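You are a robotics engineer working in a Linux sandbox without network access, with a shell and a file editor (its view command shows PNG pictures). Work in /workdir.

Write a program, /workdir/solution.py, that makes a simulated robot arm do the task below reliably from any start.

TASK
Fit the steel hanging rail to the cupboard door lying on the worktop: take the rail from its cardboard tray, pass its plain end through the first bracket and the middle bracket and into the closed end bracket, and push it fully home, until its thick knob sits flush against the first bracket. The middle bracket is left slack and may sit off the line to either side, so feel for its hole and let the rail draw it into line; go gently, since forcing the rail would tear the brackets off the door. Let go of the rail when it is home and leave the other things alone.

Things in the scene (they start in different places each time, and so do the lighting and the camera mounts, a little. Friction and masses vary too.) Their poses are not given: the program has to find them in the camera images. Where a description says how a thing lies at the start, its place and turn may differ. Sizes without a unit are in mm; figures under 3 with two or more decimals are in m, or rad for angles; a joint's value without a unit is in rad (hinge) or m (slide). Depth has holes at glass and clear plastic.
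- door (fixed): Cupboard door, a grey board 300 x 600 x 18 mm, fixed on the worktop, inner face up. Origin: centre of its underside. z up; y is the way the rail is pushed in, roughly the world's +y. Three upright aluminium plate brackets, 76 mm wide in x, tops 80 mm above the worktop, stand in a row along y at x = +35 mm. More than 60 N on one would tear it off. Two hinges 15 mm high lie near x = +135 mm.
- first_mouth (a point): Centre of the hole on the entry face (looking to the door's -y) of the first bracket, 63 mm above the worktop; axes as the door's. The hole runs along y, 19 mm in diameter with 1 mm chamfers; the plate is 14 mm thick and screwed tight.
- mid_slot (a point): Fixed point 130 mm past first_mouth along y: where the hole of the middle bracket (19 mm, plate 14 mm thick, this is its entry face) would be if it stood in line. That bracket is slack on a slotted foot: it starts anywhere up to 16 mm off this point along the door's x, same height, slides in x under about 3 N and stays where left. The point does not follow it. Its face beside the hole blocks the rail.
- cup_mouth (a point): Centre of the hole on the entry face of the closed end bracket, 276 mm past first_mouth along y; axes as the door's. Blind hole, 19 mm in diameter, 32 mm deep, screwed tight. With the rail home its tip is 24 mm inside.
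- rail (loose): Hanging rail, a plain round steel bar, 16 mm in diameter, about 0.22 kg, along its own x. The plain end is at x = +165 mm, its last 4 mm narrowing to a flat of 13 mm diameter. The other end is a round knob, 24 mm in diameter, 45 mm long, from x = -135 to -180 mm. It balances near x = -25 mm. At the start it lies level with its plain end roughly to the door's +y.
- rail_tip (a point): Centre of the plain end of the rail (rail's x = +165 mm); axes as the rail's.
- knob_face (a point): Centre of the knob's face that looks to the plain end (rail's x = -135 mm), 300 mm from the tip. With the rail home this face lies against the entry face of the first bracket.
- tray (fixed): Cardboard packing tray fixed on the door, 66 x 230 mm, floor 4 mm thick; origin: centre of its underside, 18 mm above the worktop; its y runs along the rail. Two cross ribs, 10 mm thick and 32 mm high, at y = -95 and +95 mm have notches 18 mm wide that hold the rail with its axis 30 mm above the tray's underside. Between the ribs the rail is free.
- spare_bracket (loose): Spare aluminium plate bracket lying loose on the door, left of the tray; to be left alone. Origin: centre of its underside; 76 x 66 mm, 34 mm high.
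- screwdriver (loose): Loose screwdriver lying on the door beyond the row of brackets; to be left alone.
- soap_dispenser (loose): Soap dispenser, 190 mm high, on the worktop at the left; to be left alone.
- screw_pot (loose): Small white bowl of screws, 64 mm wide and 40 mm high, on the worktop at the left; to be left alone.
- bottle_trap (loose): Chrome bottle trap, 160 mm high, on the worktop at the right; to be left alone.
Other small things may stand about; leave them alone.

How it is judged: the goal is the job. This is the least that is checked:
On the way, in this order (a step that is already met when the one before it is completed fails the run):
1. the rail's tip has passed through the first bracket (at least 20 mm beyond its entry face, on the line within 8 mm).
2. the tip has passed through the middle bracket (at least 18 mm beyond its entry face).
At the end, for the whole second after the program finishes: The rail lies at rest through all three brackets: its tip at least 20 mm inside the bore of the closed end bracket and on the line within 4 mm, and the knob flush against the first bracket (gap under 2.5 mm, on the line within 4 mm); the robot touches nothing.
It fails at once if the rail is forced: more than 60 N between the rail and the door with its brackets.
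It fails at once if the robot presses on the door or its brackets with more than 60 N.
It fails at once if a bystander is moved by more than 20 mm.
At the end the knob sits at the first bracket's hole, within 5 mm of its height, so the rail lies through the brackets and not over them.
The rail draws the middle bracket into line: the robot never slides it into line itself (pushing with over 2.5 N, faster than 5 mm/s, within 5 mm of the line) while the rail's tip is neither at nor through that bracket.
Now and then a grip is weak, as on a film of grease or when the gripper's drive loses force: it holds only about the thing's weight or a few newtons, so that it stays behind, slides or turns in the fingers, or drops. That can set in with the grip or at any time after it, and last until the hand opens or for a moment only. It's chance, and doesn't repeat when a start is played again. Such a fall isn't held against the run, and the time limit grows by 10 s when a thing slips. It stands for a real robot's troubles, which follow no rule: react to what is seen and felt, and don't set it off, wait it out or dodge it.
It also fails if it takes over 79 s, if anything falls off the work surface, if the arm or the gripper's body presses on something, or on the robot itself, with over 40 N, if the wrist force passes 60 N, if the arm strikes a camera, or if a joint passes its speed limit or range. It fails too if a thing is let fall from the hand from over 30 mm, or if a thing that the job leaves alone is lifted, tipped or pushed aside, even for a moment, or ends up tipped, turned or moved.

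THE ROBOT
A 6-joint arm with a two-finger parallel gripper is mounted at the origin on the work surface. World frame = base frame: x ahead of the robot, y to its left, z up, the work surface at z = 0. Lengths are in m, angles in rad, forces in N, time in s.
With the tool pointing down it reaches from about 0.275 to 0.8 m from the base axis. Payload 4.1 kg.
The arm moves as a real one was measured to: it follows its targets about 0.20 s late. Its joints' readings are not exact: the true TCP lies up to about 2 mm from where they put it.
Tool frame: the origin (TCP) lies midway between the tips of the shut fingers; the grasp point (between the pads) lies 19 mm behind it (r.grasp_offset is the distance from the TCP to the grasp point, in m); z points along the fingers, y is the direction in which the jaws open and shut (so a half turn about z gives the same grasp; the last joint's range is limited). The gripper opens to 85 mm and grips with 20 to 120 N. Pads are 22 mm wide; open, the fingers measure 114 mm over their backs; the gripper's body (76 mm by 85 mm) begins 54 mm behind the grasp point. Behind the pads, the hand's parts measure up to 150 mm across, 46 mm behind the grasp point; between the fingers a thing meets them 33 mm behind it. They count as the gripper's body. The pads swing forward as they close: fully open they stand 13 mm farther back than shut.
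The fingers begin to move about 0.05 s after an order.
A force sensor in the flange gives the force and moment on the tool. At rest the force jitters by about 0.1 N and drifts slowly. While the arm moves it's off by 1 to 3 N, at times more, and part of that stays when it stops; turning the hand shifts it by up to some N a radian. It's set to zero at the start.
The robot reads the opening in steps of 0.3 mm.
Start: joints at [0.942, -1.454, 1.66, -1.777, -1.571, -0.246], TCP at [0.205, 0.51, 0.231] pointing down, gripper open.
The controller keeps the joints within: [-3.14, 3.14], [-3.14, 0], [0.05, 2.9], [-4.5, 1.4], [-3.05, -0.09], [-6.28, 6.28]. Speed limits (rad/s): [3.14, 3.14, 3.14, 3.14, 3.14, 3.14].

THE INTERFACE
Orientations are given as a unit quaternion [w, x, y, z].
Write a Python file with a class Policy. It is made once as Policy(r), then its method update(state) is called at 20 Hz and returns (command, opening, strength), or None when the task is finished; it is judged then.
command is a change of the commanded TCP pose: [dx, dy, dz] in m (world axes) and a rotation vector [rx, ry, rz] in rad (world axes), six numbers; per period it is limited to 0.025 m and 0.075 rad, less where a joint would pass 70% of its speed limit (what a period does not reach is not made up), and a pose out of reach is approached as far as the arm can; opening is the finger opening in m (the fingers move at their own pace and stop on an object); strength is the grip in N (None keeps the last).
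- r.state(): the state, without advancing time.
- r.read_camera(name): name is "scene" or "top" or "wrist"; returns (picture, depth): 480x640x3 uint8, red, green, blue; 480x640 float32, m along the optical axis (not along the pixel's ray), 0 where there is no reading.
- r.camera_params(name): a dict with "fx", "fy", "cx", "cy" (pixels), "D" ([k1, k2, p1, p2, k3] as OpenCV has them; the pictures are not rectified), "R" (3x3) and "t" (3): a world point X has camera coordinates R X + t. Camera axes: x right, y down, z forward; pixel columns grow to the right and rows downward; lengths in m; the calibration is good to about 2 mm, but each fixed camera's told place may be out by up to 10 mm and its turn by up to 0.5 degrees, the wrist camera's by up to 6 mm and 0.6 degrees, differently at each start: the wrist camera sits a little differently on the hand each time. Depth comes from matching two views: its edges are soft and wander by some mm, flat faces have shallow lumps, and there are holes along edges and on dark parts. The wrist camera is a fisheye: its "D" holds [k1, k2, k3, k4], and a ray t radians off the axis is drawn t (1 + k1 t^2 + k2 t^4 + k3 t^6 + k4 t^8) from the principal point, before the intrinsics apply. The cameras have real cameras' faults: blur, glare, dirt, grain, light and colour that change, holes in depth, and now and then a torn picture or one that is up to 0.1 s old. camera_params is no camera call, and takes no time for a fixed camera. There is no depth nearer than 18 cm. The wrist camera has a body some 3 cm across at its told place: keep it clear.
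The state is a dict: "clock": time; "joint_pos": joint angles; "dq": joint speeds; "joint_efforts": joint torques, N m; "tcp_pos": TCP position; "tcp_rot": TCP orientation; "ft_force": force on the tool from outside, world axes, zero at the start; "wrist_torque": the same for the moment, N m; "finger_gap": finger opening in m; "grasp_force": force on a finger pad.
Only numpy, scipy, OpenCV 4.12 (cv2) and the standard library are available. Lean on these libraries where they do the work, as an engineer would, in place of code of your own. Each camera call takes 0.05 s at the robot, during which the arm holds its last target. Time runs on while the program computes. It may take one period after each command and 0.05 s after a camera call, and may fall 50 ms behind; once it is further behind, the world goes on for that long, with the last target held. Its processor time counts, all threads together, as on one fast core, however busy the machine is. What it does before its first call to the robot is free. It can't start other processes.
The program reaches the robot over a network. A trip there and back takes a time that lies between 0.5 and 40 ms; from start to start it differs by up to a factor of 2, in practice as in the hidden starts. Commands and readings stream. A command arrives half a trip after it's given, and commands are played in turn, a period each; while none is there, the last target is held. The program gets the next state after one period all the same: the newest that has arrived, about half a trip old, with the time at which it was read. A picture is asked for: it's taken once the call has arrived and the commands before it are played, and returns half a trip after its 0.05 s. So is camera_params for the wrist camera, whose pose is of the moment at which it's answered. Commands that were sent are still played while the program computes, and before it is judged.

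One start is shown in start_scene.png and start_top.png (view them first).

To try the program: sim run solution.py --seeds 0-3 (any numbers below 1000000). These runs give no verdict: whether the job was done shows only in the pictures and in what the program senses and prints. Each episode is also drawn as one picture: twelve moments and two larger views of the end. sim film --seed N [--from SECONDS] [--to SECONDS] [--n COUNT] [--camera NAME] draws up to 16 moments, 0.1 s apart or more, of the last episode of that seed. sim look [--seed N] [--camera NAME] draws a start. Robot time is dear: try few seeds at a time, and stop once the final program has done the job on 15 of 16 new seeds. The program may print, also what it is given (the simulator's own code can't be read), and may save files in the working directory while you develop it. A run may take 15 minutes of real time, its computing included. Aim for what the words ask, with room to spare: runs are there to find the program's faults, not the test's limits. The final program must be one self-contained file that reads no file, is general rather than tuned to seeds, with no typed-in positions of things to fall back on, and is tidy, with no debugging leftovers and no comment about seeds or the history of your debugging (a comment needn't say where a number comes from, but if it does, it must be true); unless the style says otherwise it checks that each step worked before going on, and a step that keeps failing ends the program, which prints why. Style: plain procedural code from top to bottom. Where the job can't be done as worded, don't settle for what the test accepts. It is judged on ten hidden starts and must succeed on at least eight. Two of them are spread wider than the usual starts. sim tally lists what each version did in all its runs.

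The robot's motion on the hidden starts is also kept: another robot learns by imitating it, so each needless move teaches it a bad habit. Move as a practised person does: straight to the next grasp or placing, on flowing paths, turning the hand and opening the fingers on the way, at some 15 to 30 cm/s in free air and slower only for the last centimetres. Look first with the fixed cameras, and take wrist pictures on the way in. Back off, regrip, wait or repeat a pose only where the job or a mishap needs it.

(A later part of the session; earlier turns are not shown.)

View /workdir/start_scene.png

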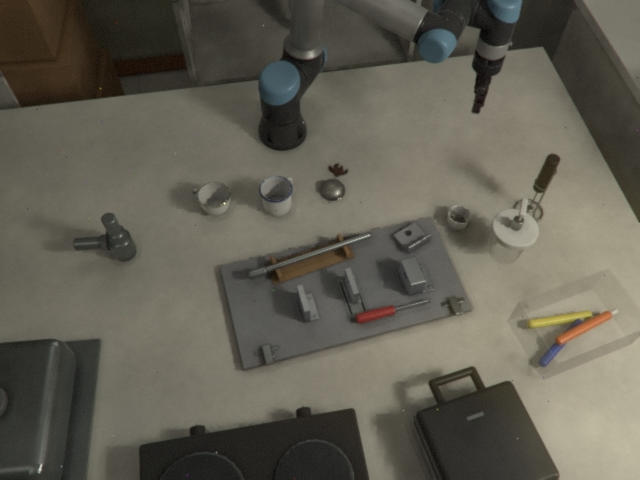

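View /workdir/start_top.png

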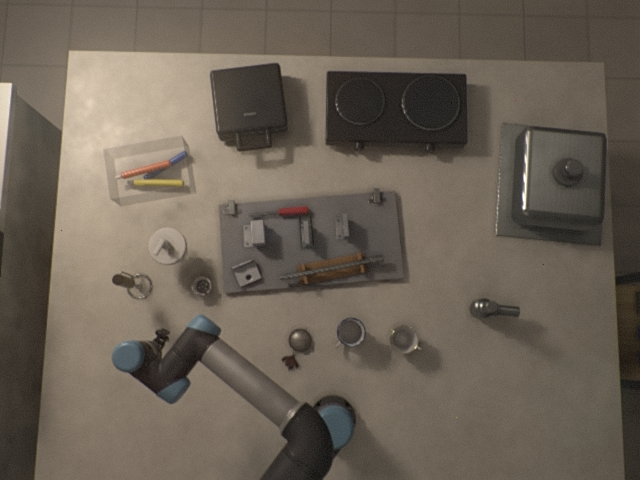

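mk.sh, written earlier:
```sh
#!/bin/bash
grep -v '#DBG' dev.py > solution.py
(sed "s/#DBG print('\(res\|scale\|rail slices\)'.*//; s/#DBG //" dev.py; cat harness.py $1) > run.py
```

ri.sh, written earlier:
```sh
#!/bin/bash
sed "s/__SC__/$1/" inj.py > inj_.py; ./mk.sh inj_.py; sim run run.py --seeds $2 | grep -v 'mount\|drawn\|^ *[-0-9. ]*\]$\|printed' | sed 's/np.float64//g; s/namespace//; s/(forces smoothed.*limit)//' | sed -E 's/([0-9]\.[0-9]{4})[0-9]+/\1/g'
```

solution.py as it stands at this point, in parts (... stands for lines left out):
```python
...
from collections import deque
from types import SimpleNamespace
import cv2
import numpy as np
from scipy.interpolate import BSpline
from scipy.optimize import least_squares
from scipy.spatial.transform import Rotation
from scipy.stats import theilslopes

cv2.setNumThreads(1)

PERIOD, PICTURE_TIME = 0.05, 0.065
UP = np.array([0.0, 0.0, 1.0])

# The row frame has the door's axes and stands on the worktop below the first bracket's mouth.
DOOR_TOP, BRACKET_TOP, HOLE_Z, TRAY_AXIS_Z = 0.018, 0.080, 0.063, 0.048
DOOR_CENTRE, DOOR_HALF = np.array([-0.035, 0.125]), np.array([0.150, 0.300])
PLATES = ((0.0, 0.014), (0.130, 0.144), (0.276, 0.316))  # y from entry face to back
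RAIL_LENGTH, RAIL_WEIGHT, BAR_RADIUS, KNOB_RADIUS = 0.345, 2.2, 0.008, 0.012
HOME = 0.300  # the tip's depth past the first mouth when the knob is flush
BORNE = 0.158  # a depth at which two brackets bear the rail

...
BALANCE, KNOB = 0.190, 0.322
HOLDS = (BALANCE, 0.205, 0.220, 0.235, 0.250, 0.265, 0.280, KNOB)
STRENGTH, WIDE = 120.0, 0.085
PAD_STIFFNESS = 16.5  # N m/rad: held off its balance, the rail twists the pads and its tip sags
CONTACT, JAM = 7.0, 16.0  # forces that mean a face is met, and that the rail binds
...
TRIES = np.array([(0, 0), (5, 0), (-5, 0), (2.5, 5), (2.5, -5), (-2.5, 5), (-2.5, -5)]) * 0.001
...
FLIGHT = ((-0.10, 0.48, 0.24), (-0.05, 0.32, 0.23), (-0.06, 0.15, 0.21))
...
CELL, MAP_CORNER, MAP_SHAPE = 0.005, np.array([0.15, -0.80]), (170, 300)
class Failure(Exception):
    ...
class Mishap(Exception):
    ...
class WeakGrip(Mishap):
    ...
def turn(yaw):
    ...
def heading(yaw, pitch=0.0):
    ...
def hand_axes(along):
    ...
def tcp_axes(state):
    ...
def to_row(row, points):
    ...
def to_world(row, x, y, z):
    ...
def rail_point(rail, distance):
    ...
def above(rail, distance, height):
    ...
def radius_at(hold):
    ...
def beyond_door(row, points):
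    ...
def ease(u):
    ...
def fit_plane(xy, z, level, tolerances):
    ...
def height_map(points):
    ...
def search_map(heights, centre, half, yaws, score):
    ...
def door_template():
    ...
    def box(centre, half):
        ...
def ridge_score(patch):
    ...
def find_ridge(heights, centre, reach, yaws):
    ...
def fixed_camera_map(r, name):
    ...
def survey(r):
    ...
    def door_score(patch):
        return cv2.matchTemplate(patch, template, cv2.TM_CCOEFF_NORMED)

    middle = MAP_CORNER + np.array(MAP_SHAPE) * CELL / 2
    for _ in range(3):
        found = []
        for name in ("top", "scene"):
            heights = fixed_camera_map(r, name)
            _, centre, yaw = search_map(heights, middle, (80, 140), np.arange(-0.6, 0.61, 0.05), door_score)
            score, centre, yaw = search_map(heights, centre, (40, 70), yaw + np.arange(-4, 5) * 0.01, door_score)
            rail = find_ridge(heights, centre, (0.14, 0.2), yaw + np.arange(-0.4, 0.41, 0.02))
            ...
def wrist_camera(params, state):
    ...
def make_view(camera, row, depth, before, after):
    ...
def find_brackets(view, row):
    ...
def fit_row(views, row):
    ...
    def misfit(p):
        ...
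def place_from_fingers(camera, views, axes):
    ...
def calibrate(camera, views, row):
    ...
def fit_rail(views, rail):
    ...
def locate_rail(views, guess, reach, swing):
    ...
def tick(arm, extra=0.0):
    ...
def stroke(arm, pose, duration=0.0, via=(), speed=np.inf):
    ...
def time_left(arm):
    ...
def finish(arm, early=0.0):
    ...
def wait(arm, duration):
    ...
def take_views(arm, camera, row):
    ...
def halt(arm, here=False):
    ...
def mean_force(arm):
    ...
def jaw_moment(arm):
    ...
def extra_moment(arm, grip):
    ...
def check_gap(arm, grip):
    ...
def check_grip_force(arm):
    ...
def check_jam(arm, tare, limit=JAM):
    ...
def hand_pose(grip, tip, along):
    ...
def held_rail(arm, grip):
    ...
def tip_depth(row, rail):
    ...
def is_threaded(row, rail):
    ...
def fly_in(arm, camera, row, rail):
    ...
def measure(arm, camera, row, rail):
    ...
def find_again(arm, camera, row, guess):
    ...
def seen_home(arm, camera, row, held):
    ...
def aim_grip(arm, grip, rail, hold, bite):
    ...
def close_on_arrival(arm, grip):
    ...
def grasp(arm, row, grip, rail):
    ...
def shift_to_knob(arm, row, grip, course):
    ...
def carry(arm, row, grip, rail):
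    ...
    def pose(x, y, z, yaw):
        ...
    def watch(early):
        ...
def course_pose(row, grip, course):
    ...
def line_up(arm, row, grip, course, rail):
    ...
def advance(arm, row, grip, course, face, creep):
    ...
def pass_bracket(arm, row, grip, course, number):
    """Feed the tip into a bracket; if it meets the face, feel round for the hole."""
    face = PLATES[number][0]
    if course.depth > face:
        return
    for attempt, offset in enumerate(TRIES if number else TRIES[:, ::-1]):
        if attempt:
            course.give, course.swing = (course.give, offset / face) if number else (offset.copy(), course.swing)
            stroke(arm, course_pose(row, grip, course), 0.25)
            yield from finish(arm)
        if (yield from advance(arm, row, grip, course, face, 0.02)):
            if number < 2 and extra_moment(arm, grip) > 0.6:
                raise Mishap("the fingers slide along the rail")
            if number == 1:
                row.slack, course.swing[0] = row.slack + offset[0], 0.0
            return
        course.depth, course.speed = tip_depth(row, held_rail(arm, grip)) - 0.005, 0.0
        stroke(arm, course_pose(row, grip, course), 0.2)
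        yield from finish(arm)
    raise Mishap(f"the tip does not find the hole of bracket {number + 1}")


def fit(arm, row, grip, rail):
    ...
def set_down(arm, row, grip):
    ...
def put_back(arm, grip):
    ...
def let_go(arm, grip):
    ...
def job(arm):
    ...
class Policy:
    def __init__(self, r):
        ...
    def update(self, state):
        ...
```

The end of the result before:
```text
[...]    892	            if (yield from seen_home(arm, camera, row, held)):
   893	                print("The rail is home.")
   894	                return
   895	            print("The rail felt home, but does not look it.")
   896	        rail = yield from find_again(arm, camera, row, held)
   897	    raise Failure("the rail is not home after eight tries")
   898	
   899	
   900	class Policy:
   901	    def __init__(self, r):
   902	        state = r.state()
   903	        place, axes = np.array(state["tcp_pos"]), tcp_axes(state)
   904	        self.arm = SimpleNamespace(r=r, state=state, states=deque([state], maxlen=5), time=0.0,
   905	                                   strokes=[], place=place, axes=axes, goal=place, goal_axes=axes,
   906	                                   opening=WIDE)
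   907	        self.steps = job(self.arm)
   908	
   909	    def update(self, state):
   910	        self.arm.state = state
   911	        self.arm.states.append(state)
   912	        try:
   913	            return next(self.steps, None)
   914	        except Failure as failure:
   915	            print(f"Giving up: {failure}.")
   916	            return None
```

```bash
cd /workdir && python3 - <<'E'
s=open('dev.py').read()
def rep(a,b):
    global s
    assert s.count(a)==1,a
    s=s.replace(a,b)
rep("DOOR_TOP, BRACKET_TOP, HOLE_Z, TRAY_AXIS_Z = 0.018, 0.080, 0.063, 0.048","DOOR_TOP, BRACKET_TOP, HOLE_Z = 0.018, 0.080, 0.063")
rep("""            course.give, course.swing = (course.give, offset / face) if number else (offset.copy(), course.swing)
""","""            if number:
                course.swing = offset / face
            else:
                course.give = offset.copy()
""")
rep("""            score, centre, yaw = search_map(heights, centre, (40, 70), yaw + np.arange(-4, 5) * 0.01, door_score)
""","""            nearby = yaw + np.arange(-4, 5) * 0.01
            score, centre, yaw = search_map(heights, centre, (40, 70), nearby, door_score)
""")
open('dev.py','w').write(s)
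E
./mk.sh; awk 'length>112' solution.py; python3 -m pyflakes solution.py 2>&1 | head; grep -n "TRAY_AXIS" solution.py; time sim run solution.py --seeds 100-103
```

```text
seed 100: ran (19.74 s, 0.05 s of it while the program computed)
  peaks (forces smoothed over 0.04 s; joint_speed as a share of its limit): {'wrist_N': 13.11, 'joint_speed': 0.27}
  printed:
    At 6.4 s the grip has lost its force.
    The rail is home.
seed 101: ran (18.1 s, 0.05 s of it while the program computed)
  peaks (forces smoothed over 0.04 s; joint_speed as a share of its limit): {'wrist_N': 13.19, 'joint_speed': 0.19}
  printed:
    The rail is home.
seed 102: ran (30.7 s, 0.1 s of it while the program computed)
  peaks (forces smoothed over 0.04 s; joint_speed as a share of its limit): {'wrist_N': 12.31, 'joint_speed': 0.19}
  printed:
    At 6.9 s the grip has lost its force.
    At 15.4 s the grip has lost its force.
    The rail is home.
seed 103: ran (25.57 s, 0.12 s of it while the program computed)
  peaks (forces smoothed over 0.04 s; joint_speed as a share of its limit): {'wrist_N': 12.22, 'joint_speed': 0.22}
  printed:
    At 7.1 s the grip has lost its force.
    At 21.9 s the grip has lost its force.
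    Giving up: there is no room for the fingers beside the rail.
seed 100 drawn, picture: /workdir/pics/film_98_100.png
seed 101 drawn, picture: /workdir/pics/film_98_101.png
seed 102 drawn, picture: /workdir/pics/film_98_102.png
seed 103 drawn, picture: /workdir/pics/film_98_103.png
4 run

real	0m49.469s
user	0m0.017s
sys	0m0.011s
```

View /workdir/pics/film_98_103.png

View /workdir/pics/film_98_102.png

```bash
cd /workdir && cat harness.py ri.sh lg.py
```

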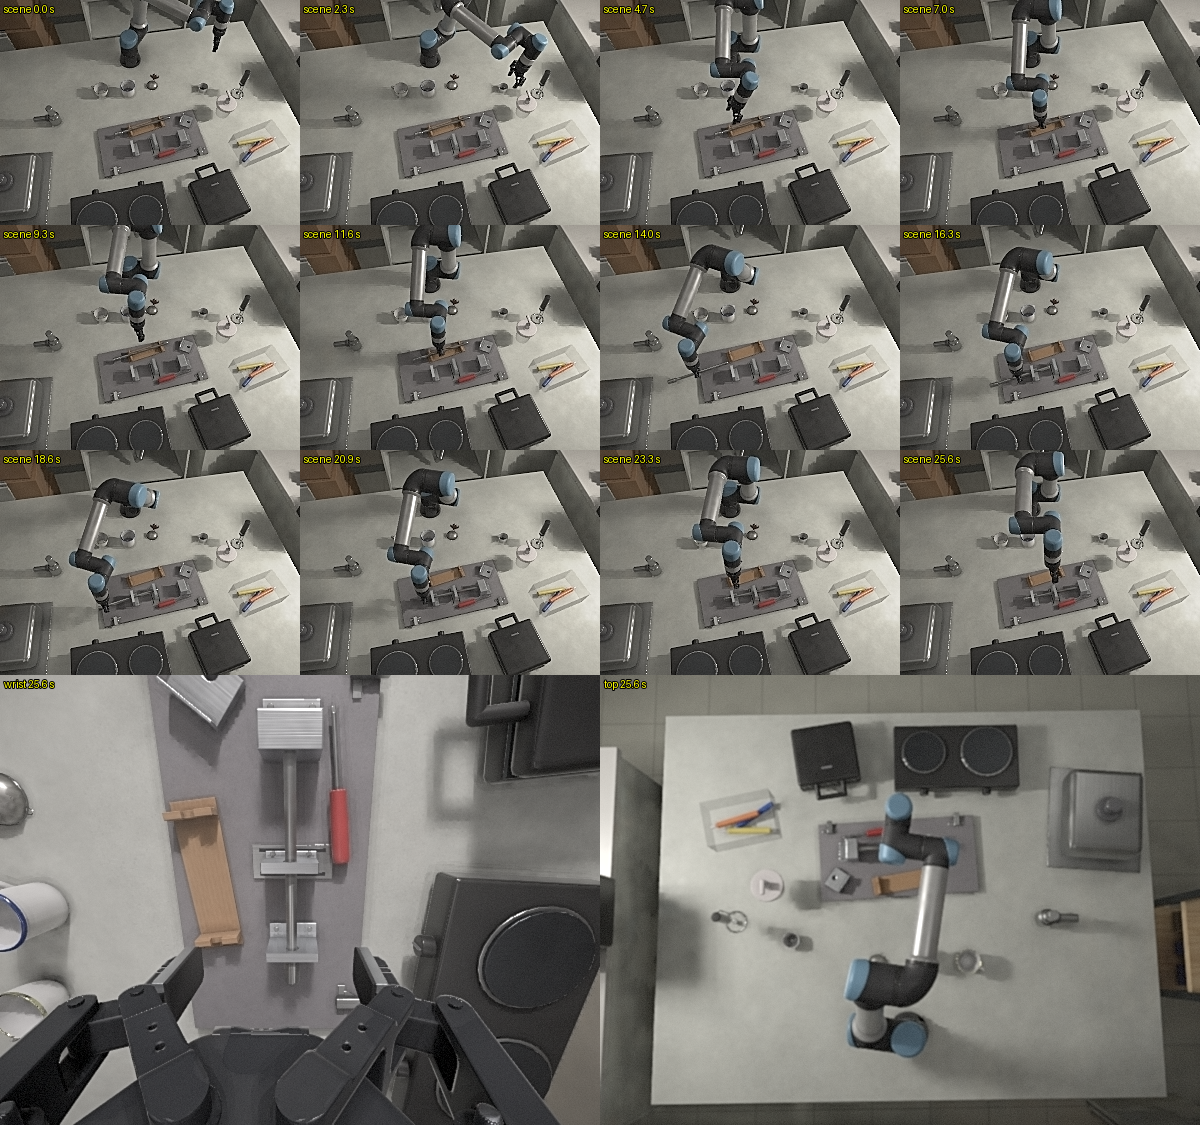

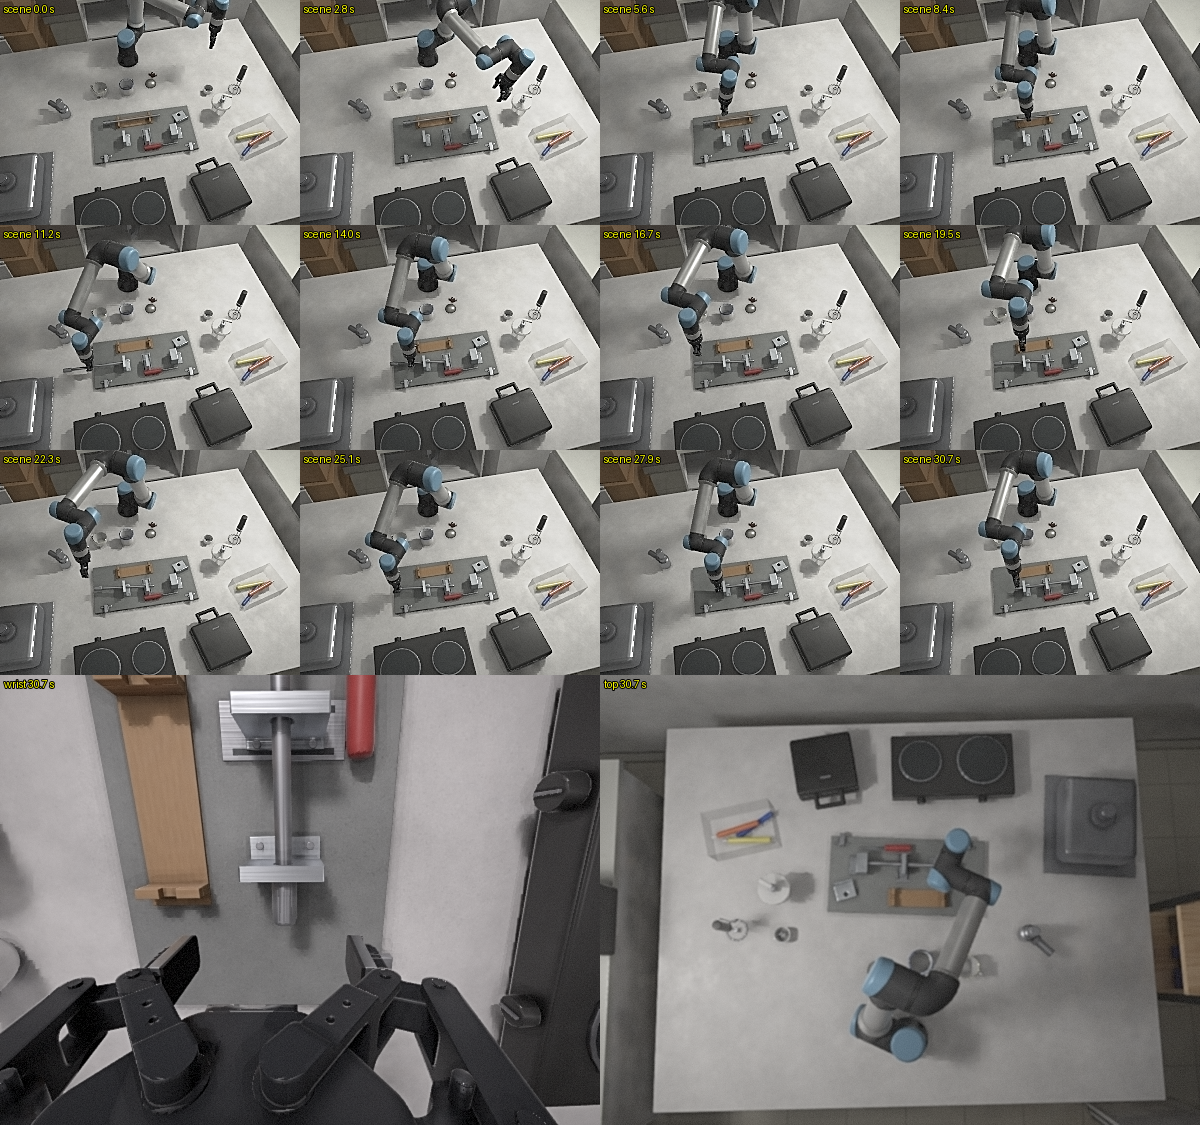

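```text

import pickle as _pk
_P=Policy
class _R:
    def __init__(s,r): s.r=r;s.pics=[]
    def state(s): return s.r.state()
    def camera_params(s,n): return s.r.camera_params(n)
    def read_camera(s,n):
        a=s.r.state();x=s.r.read_camera(n);s.pics.append((n,x,a,s.r.state()));return x
_cal=calibrate;_info={}
def calibrate(c,v,row):
    o=_cal(c,v,row);_info['row']=o;_info['cam']=c;print('row',o,' '.join(''.join(str(n) for n,_ in w.brackets) or '-' for w in v));return o
_gr=grasp
def grasp(arm,row,grip,rail):
    _info['grip']=grip;print('grasp t=%.1f'%arm.state['clock'],np.round(to_row(row,rail.end),4),'yaw %.3f pitch %.4f'%(rail.yaw-row.yaw,rail.pitch))
    return _gr(arm,row,grip,rail)
_adv=advance
def advance(arm,row,grip,course,face,creep):
    o=yield from _adv(arm,row,grip,course,face,creep)
    print(' face %.3f'%face,o,'t=%.1f depth %.4f M %.3f'%(arm.state['clock'],tip_depth(row,held_rail(arm,grip)),grip.moment),np.round(course.give,4));return o
def _inject(p,st,c): return c
class Policy(_P):
    def __init__(s,r):
        s.rr=_R(r);super().__init__(s.rr);s.log=[]
    def update(s,st):
        try: c=super().update(st)
        except Exception:
            import traceback;traceback.print_exc();c=None
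        s.log.append((st,s.arm.place.copy(),s.arm.opening))
        if c is None:
            key='%.0f'%(s.rr.camera_params('top')['t'][0]*1e6);print('key',key)
            _pk.dump((_info,s.log,s.rr.pics),open('data/r_%s.pkl'%key,'wb'));return None
        return _inject(s,st,c)
#!/bin/bash
sed "s/__SC__/$1/" inj.py > inj_.py; ./mk.sh inj_.py; sim run run.py --seeds $2 | grep -v 'mount\|drawn\|^ *[-0-9. ]*\]$\|printed' | sed 's/np.float64//g; s/namespace//; s/(forces smoothed.*limit)//' | sed -E 's/([0-9]\.[0-9]{4})[0-9]+/\1/g'
import pickle,sys
exec(open('solution.py').read())
np.set_printoptions(suppress=True,linewidth=200)
info,log,pics=pickle.load(open(f'data/r_{sys.argv[1]}.pkl','rb'));row=info['row'];T=turn(row.yaw)
t0,t1,k=float(sys.argv[2]),float(sys.argv[3]),int(sys.argv[4])
for n,(st,cmd,op) in enumerate(log):
    if t0<=st['clock']<=t1 and n%k==0:
        a=tcp_axes(st).as_matrix();tip=to_row(row,st['tcp_pos']+(.322 if st['finger_gap']>.018 else .19)*a[:,0]-.014*a[:,2])
        hm=jaw_moment(SimpleNamespace(states=[l[0] for l in log[n-2:n+1]]))
        print('%.2f'%st['clock'],np.round(to_row(row,st['tcp_pos'])*1e3).astype(int),np.round(tip*1e3,1),np.round(st['ft_force']@T,1),np.round(st['wrist_torque']@T,2),'%.2f %.1f %.0f'%(hm,st['finger_gap']*1e3,st['grasp_force']))
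```

```bash
cd /workdir && cat inj.py; sim film --seed 102 --from 14.5 --to 24 --n 12 --camera wrist
```

```text

# key: (trigger, opening, duration)
_SC=__SC__
_S={}
def _inject(p,st,c):
    if 'sc' not in _S:
        _S['sc']=_SC.get(int(round(p.rr.camera_params('top')['t'][0]*1e6)));_S['t']=None
    if not _S['sc'] or 'grip' not in _info or not hasattr(_info['grip'],'tare_force'): return c
    trig,op,dur=_S['sc']
    x,y,z=1e3*to_row(_info["row"],rail_point(held_rail(p.arm,_info['grip']),RAIL_LENGTH))
    if _S['t'] is None and p.arm.opening==0 and eval(trig): _S['t']=st['clock'];print('INJECT',_S['sc'],round(st['clock'],2))
    if _S['t'] is not None and _S['t']>0:
        if st['clock']>_S['t']+dur or p.arm.opening>.03: _S['t']=-1
        else: return c[0],op,c[2]
    return c
_ER={}
_gr2=grasp
def grasp(arm,row,grip,rail):
    k=int(round(arm.r.camera_params('top')['t'][0]*1e6));row=_info['row']
    if not hasattr(grip,'hold') and k in _SC.get('err',{}): exec(_SC['err'][k],globals(),{'row':row});print('ERR',_SC['err'][k])
    return _gr2(arm,row,grip,rail)
picture: /workdir/pics/part_1_102.png
```

View /workdir/pics/part_1_102.png

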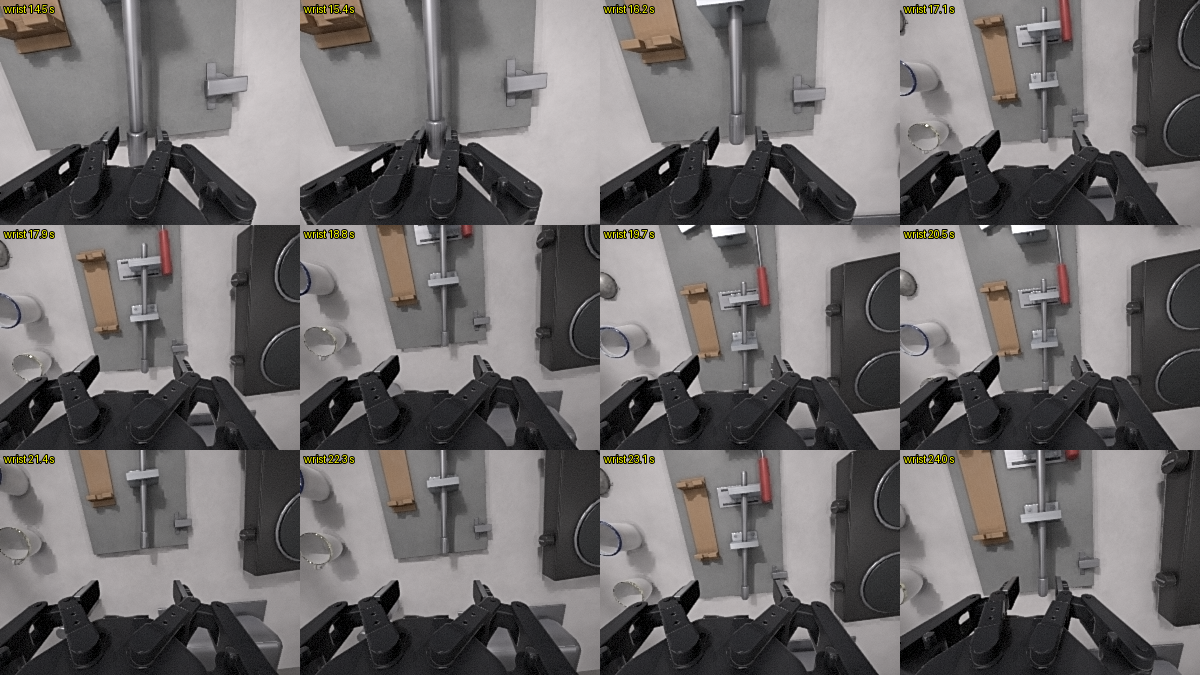

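```bash
cd /workdir && python3 - <<'E'
s=open('inj.py').read()
s=s.replace("*1e6)));_S['t']=None","*1e6)),_SC.get('all'));_S['t']=None")
s=s.replace("else: return c[0],op,c[2]","else: return (c[0],op,c[2]) if op else (c[0],c[1],20.)")
open('inj.py','w').write(s)
E
./ri.sh "{'all':('y>185 and _info[chr(103)+chr(114)+chr(105)+chr(112)].hold>.3',0,3)}" 102; ./ri.sh "{'all':('y>293',0,3)}" 103
```

```text
seed 102: ran (18.83 s, 0.17 s of it while the program computed)
  peaks : {'wrist_N': 12.27, 'joint_speed': 0.19}
    row (origin=array([ 0.6421, -0.1366,  0.        ]), yaw=(-0.0631), slack=(0.0159)) 2 2 2 21 1 1 10 10 0 0
    grasp t=5.0 [-0.1187 -0.1092  0.0479] yaw 0.017 pitch -0.0014
    hold 0.19 room 0.0223
     face 0.000 True t=10.0 depth 0.0061 M -0.009 [0. 0.]
     face 0.130 True t=11.8 depth 0.1368 M -0.009 [0. 0.]
    INJECT ('y>185 and _info[chr(103)+chr(114)+chr(105)+chr(112)].hold>.3', 0, 3) 14.43
     face 0.276 True t=15.6 depth 0.2823 M 0.290 [0. 0.]
     face 0.300 False t=16.4 depth 0.2992 M 0.290 [0. 0.]
    final ((0.3020), (0.2991), array([0.0010, 0.0070, 0.0620]), (0.0064), (-0.0034))
    The rail is home.
    key 38673
1 run
seed 103: ran (19.12 s, 0.16 s of it while the program computed)
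  peaks : {'wrist_N': 10.24, 'joint_speed': 0.18}
    row (origin=array([ 0.6982, -0.0918 ,  0.        ]), yaw=(0.0483), slack=(-0.0132)) 2 2 21 21 1 1 10 10 10 0
    grasp t=5.0 [-0.1077 -0.0729  0.0475] yaw 0.116 pitch -0.0011
    hold 0.19 room 0.0221
     face 0.000 True t=10.1 depth 0.0060 M -0.026 [0. 0.]
     face 0.130 True t=11.8 depth 0.1361 M -0.026 [0. 0.]
     face 0.276 True t=15.7 depth 0.2823 M 0.290 [0. 0.]
    INJECT ('y>293', 0, 3) 16.05
     face 0.300 False t=16.6 depth 0.3024 M 0.290 [0. 0.]
    final ((0.3008), (0.3023), array([-0.0002 ,  0.0058,  0.0613]), (-0.0031), (-0.0001))
    The rail is home.
    key 52313
1 run
```

```bash
cd /workdir && ./ri.sh "{38673:('y>175 and st[chr(102)+chr(105)+chr(110)+chr(103)+chr(101)+chr(114)+chr(95)+chr(103)+chr(97)+chr(112)]>.02',.0245,3),52313:('y>293',.0245,3)}" 102-103
```

```text
seed 102: ran (28.58 s, 0.17 s of it while the program computed)
  peaks : {'wrist_N': 11.75, 'joint_speed': 0.23}
    row (origin=array([ 0.6421, -0.1366,  0.        ]), yaw=(-0.0631), slack=(0.0159)) 2 2 2 21 1 1 10 10 0 0
    grasp t=5.0 [-0.1187 -0.1092  0.0479] yaw 0.017 pitch -0.0014
    hold 0.19 room 0.0223
    INJECT ('y>175 and st[chr(102)+chr(105)+chr(110)+chr(103)+chr(101)+chr(114)+chr(95)+chr(103)+chr(97)+chr(112)]>.02', 0.0245, 3) 6.42
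    At 6.7 s the rail is not between the fingers as it should be.
    again [-0.1176 -0.1067  0.0477] 0.0191 -0.0007 0.2381 False 0.0159
    grasp t=8.9 [-0.1176 -0.1067  0.0477] yaw 0.019 pitch -0.0008
    hold 0.19 room 0.0230
     face 0.000 True t=14.2 depth 0.0061 M -0.006 [0. 0.]
     face 0.130 True t=16.0 depth 0.1368 M -0.006 [0. 0.]
    At 18.4 s the grip has lost its force.
    again [-0.0190 -0.1820  0.0575] -0.1038 0.0209 0.1610 True 0.0141
    grasp t=20.7 [-0.0191 -0.182   0.0576] yaw -0.104 pitch 0.0210
    hold 0.322 room 0.0373
     face 0.276 True t=24.9 depth 0.2820 M 0.290 [0. 0.]
     face 0.300 False t=26.1 depth 0.3047 M 0.290 [0. 0.]
    final ((0.3014), (0.3046), array([0.0008, 0.0064, 0.0617]), (0.0038), (-0.0003))
    The rail is home.
    key 38673
seed 103: ran (19.92 s, 0.24 s of it while the program computed)
  peaks : {'wrist_N': 5.79, 'joint_speed': 0.19}
    row (origin=array([ 0.6986, -0.0918,  0.        ]), yaw=(0.0493), slack=(-0.0135)) 2 21 21 21 1 1 10 10 0 0
    grasp t=5.0 [-0.1079 -0.0748  0.0473] yaw 0.115 pitch -0.0003
    hold 0.19 room 0.0221
     face 0.000 True t=10.1 depth 0.0060 M -0.017 [0. 0.]
     face 0.130 True t=11.8 depth 0.1360 M -0.017 [0. 0.]
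     face 0.276 True t=15.7 depth 0.2823 M 0.290 [0. 0.]
    INJECT ('y>293', 0.0245, 3) 16.07
    At 16.2 s the grip has lost its force.
    again [-0.0002 -0.0473  0.0608] 0.0034 0.0030 0.2976 True -0.0009
    grasp t=18.5 [-0.0003 -0.0473  0.0609] yaw 0.003 pitch 0.0030
    Giving up: there is no room for the fingers beside the rail.
    key 52313
2 run
```

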